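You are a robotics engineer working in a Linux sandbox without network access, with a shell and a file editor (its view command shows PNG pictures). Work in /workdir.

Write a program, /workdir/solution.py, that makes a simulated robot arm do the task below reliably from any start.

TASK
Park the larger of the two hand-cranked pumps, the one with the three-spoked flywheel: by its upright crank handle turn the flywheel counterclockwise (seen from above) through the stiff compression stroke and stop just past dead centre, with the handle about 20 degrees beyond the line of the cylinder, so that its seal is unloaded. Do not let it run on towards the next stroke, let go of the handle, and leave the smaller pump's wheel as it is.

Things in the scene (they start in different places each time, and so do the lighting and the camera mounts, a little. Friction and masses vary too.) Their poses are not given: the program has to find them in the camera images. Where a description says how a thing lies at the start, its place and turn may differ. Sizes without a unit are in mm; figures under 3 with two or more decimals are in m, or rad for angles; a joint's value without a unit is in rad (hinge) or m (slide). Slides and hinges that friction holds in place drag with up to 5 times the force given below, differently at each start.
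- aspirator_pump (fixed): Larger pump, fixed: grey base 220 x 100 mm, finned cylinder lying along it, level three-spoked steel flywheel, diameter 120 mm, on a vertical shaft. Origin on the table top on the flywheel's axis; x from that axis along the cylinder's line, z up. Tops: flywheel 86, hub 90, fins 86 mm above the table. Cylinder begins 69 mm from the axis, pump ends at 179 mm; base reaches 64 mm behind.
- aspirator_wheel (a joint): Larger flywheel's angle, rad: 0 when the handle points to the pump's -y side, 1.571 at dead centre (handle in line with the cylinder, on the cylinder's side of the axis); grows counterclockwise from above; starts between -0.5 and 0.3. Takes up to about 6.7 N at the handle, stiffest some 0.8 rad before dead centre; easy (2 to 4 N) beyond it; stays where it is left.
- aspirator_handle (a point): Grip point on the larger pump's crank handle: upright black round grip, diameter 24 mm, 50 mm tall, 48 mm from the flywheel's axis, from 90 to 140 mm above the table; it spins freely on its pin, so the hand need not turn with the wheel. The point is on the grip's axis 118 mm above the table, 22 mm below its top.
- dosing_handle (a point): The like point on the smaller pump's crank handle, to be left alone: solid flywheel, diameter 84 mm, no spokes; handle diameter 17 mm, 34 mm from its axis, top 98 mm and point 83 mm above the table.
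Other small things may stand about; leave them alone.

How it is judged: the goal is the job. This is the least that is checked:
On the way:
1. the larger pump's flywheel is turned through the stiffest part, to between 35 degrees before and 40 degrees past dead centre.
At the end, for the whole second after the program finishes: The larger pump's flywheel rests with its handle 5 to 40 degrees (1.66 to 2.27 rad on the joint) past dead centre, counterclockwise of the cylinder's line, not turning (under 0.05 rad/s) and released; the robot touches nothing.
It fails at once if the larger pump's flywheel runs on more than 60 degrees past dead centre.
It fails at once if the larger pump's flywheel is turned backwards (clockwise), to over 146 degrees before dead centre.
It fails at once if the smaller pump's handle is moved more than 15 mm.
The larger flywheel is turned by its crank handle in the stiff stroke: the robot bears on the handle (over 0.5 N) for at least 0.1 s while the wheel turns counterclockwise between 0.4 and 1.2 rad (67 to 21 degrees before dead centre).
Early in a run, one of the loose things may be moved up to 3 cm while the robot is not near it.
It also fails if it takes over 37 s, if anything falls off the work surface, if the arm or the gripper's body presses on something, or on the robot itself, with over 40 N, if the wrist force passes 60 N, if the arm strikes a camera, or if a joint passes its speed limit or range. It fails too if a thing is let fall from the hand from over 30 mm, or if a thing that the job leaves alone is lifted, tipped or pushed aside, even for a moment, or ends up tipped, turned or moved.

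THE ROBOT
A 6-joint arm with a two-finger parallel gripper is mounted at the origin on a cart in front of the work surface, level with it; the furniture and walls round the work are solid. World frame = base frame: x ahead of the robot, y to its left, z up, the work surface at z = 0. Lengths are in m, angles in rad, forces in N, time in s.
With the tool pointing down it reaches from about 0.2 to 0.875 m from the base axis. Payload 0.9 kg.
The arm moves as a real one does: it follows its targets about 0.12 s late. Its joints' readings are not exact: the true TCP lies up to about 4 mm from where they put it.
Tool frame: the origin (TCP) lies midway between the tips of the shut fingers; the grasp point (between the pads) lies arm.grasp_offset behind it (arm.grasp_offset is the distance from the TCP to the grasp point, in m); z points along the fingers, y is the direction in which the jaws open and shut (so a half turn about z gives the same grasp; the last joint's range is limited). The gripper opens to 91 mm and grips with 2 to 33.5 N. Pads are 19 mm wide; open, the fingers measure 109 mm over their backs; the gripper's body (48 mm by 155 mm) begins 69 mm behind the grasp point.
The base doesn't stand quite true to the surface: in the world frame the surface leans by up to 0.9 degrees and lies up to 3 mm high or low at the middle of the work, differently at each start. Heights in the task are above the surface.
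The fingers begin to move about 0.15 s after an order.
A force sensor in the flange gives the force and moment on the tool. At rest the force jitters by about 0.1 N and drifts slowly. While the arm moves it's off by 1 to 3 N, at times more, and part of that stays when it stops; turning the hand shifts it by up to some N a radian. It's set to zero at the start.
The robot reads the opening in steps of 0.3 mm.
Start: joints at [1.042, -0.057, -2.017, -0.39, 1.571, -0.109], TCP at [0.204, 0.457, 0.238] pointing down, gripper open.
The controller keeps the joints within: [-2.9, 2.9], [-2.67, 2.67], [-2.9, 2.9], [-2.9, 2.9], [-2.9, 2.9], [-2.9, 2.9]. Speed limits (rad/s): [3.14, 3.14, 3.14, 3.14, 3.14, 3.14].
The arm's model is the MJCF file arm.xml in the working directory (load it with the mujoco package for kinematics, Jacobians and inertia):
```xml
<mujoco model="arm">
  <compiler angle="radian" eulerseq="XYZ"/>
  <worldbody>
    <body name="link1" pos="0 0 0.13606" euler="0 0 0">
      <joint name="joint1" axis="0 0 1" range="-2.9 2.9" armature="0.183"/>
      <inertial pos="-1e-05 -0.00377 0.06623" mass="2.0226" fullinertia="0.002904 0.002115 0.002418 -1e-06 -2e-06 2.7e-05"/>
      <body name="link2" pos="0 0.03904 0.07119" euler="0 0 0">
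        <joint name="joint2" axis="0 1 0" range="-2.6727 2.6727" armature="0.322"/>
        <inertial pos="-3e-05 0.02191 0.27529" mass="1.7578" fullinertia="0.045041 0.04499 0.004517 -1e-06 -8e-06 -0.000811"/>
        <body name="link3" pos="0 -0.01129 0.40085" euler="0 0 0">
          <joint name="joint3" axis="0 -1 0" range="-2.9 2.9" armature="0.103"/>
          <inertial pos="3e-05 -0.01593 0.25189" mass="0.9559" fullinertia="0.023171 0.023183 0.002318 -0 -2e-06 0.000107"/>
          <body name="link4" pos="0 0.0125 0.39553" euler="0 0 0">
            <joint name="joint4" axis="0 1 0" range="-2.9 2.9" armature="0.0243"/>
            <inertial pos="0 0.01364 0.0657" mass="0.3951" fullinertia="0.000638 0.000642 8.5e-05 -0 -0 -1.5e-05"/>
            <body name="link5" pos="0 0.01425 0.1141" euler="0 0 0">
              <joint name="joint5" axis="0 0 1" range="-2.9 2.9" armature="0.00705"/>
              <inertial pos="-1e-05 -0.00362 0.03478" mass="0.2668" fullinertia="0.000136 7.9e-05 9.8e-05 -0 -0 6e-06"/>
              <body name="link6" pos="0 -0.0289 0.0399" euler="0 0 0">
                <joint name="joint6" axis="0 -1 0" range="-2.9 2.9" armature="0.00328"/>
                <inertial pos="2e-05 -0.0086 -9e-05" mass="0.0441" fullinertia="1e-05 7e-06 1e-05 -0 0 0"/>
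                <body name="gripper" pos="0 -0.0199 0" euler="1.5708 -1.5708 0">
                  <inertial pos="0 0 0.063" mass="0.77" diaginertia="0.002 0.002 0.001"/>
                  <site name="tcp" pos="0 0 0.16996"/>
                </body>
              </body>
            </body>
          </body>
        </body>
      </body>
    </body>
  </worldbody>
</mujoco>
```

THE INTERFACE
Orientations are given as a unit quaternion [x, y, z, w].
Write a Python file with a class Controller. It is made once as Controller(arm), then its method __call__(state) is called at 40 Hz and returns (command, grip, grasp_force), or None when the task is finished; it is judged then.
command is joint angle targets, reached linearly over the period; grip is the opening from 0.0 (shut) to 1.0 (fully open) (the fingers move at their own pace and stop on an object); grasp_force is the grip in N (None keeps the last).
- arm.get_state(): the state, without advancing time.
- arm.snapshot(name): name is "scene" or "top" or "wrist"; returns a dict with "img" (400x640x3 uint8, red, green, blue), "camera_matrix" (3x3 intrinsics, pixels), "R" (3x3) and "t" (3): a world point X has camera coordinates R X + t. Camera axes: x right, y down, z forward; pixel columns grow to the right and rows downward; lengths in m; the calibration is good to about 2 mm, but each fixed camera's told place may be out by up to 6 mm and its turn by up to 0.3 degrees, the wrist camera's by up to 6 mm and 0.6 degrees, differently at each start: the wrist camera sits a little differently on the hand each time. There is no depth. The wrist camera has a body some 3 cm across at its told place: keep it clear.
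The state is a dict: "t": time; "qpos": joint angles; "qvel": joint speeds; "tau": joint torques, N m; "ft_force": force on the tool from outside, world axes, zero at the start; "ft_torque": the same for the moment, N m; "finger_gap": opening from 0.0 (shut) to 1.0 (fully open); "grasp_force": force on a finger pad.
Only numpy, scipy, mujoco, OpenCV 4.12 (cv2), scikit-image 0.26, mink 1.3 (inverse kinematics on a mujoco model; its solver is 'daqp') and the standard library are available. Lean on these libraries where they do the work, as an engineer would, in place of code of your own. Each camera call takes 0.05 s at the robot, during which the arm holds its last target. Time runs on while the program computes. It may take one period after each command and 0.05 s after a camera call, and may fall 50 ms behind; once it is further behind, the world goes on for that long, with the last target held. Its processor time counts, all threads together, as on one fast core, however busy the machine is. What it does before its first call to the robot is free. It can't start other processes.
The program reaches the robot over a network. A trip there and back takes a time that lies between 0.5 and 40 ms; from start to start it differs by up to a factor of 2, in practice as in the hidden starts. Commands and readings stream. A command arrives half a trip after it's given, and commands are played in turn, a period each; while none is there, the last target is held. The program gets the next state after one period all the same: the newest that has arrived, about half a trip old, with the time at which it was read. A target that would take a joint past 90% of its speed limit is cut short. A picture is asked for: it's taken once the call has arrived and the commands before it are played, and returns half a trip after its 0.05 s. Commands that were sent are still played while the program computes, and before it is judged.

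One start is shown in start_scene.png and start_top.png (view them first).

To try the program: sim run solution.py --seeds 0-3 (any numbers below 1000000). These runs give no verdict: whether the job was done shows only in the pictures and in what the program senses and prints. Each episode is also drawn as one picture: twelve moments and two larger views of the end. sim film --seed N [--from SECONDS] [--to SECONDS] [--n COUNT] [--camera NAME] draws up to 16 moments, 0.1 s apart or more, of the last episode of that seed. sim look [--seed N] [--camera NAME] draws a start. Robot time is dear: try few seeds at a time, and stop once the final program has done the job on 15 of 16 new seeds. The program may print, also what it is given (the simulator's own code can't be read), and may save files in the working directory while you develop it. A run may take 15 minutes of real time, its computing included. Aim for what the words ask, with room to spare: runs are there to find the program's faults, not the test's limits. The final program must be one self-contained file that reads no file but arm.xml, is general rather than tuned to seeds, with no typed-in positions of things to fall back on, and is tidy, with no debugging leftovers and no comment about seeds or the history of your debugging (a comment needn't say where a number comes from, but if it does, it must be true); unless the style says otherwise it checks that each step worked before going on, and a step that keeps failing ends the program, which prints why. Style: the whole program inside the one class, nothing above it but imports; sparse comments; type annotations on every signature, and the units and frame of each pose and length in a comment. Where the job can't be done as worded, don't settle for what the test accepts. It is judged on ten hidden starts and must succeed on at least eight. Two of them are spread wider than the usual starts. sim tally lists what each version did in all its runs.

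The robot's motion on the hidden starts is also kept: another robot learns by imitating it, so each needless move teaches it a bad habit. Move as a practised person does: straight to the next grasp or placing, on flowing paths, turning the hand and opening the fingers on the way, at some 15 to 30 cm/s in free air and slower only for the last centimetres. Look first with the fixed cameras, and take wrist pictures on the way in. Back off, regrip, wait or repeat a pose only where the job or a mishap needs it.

View /workdir/start_scene.png

View /workdir/start_top.png

```bash
cd /workdir; ls -la; cat arm.xml; sim --help; nproc; python -V
```

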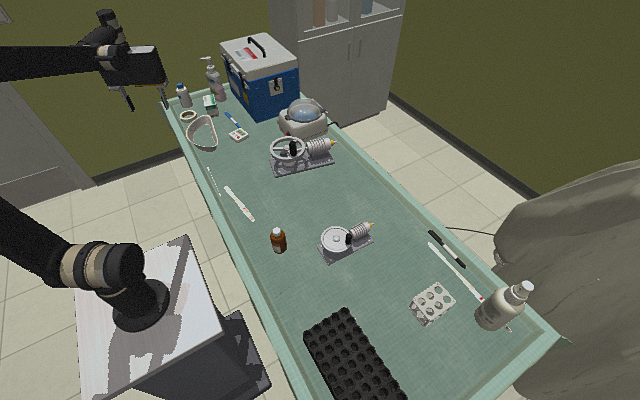

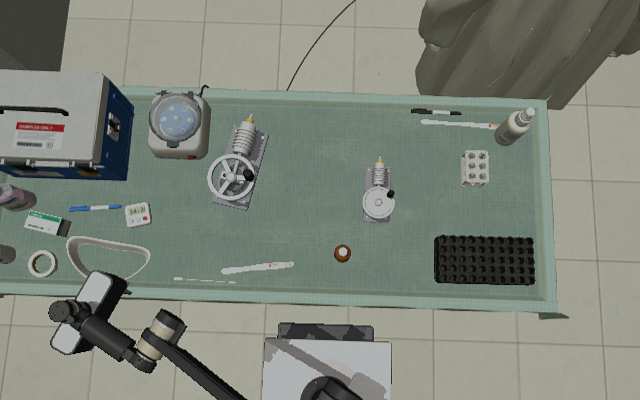

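```text
total 780
drwxr-xr-x  3 agent agent   4096 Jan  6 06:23 .
drwxr-xr-x 23 root  root    4096 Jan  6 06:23 ..
-rw-r--r--  1 agent agent   2070 Jan  1  1970 arm.xml
drwxr-xr-x  2 agent agent   4096 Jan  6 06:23 pics
-rw-r--r--  1 agent agent 465392 Jan  1  1970 start_scene.png
-rw-r--r--  1 agent agent 312449 Jan  1  1970 start_top.png
<mujoco model="arm">
  <compiler angle="radian" eulerseq="XYZ"/>
  <worldbody>
    <body name="link1" pos="0 0 0.13606" euler="0 0 0">
      <joint name="joint1" axis="0 0 1" range="-2.9 2.9" armature="0.183"/>
      <inertial pos="-1e-05 -0.00377 0.06623" mass="2.0226" fullinertia="0.002904 0.002115 0.002418 -1e-06 -2e-06 2.7e-05"/>
      <body name="link2" pos="0 0.03904 0.07119" euler="0 0 0">
        <joint name="joint2" axis="0 1 0" range="-2.6727 2.6727" armature="0.322"/>
        <inertial pos="-3e-05 0.02191 0.27529" mass="1.7578" fullinertia="0.045041 0.04499 0.004517 -1e-06 -8e-06 -0.000811"/>
        <body name="link3" pos="0 -0.01129 0.40085" euler="0 0 0">
          <joint name="joint3" axis="0 -1 0" range="-2.9 2.9" armature="0.103"/>
          <inertial pos="3e-05 -0.01593 0.25189" mass="0.9559" fullinertia="0.023171 0.023183 0.002318 -0 -2e-06 0.000107"/>
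          <body name="link4" pos="0 0.0125 0.39553" euler="0 0 0">
            <joint name="joint4" axis="0 1 0" range="-2.9 2.9" armature="0.0243"/>
            <inertial pos="0 0.01364 0.0657" mass="0.3951" fullinertia="0.000638 0.000642 8.5e-05 -0 -0 -1.5e-05"/>
            <body name="link5" pos="0 0.01425 0.1141" euler="0 0 0">
              <joint name="joint5" axis="0 0 1" range="-2.9 2.9" armature="0.00705"/>
              <inertial pos="-1e-05 -0.00362 0.03478" mass="0.2668" fullinertia="0.000136 7.9e-05 9.8e-05 -0 -0 6e-06"/>
              <body name="link6" pos="0 -0.0289 0.0399" euler="0 0 0">
                <joint name="joint6" axis="0 -1 0" range="-2.9 2.9" armature="0.00328"/>
                <inertial pos="2e-05 -0.0086 -9e-05" mass="0.0441" fullinertia="1e-05 7e-06 1e-05 -0 0 0"/>
                <body name="gripper" pos="0 -0.0199 0" euler="1.5708 -1.5708 0">
                  <inertial pos="0 0 0.063" mass="0.77" diaginertia="0.002 0.002 0.001"/>
                  <site name="tcp" pos="0 0 0.16996"/>
                </body>
              </body>
            </body>
          </body>
        </body>
      </body>
    </body>
  </worldbody>
</mujoco>usage: sim [-h] {run,look,film,tally} ...

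positional arguments:
  {run,look,film,tally}

options:
  -h, --help            show this help message and exit
4
Python 3.13.15
```

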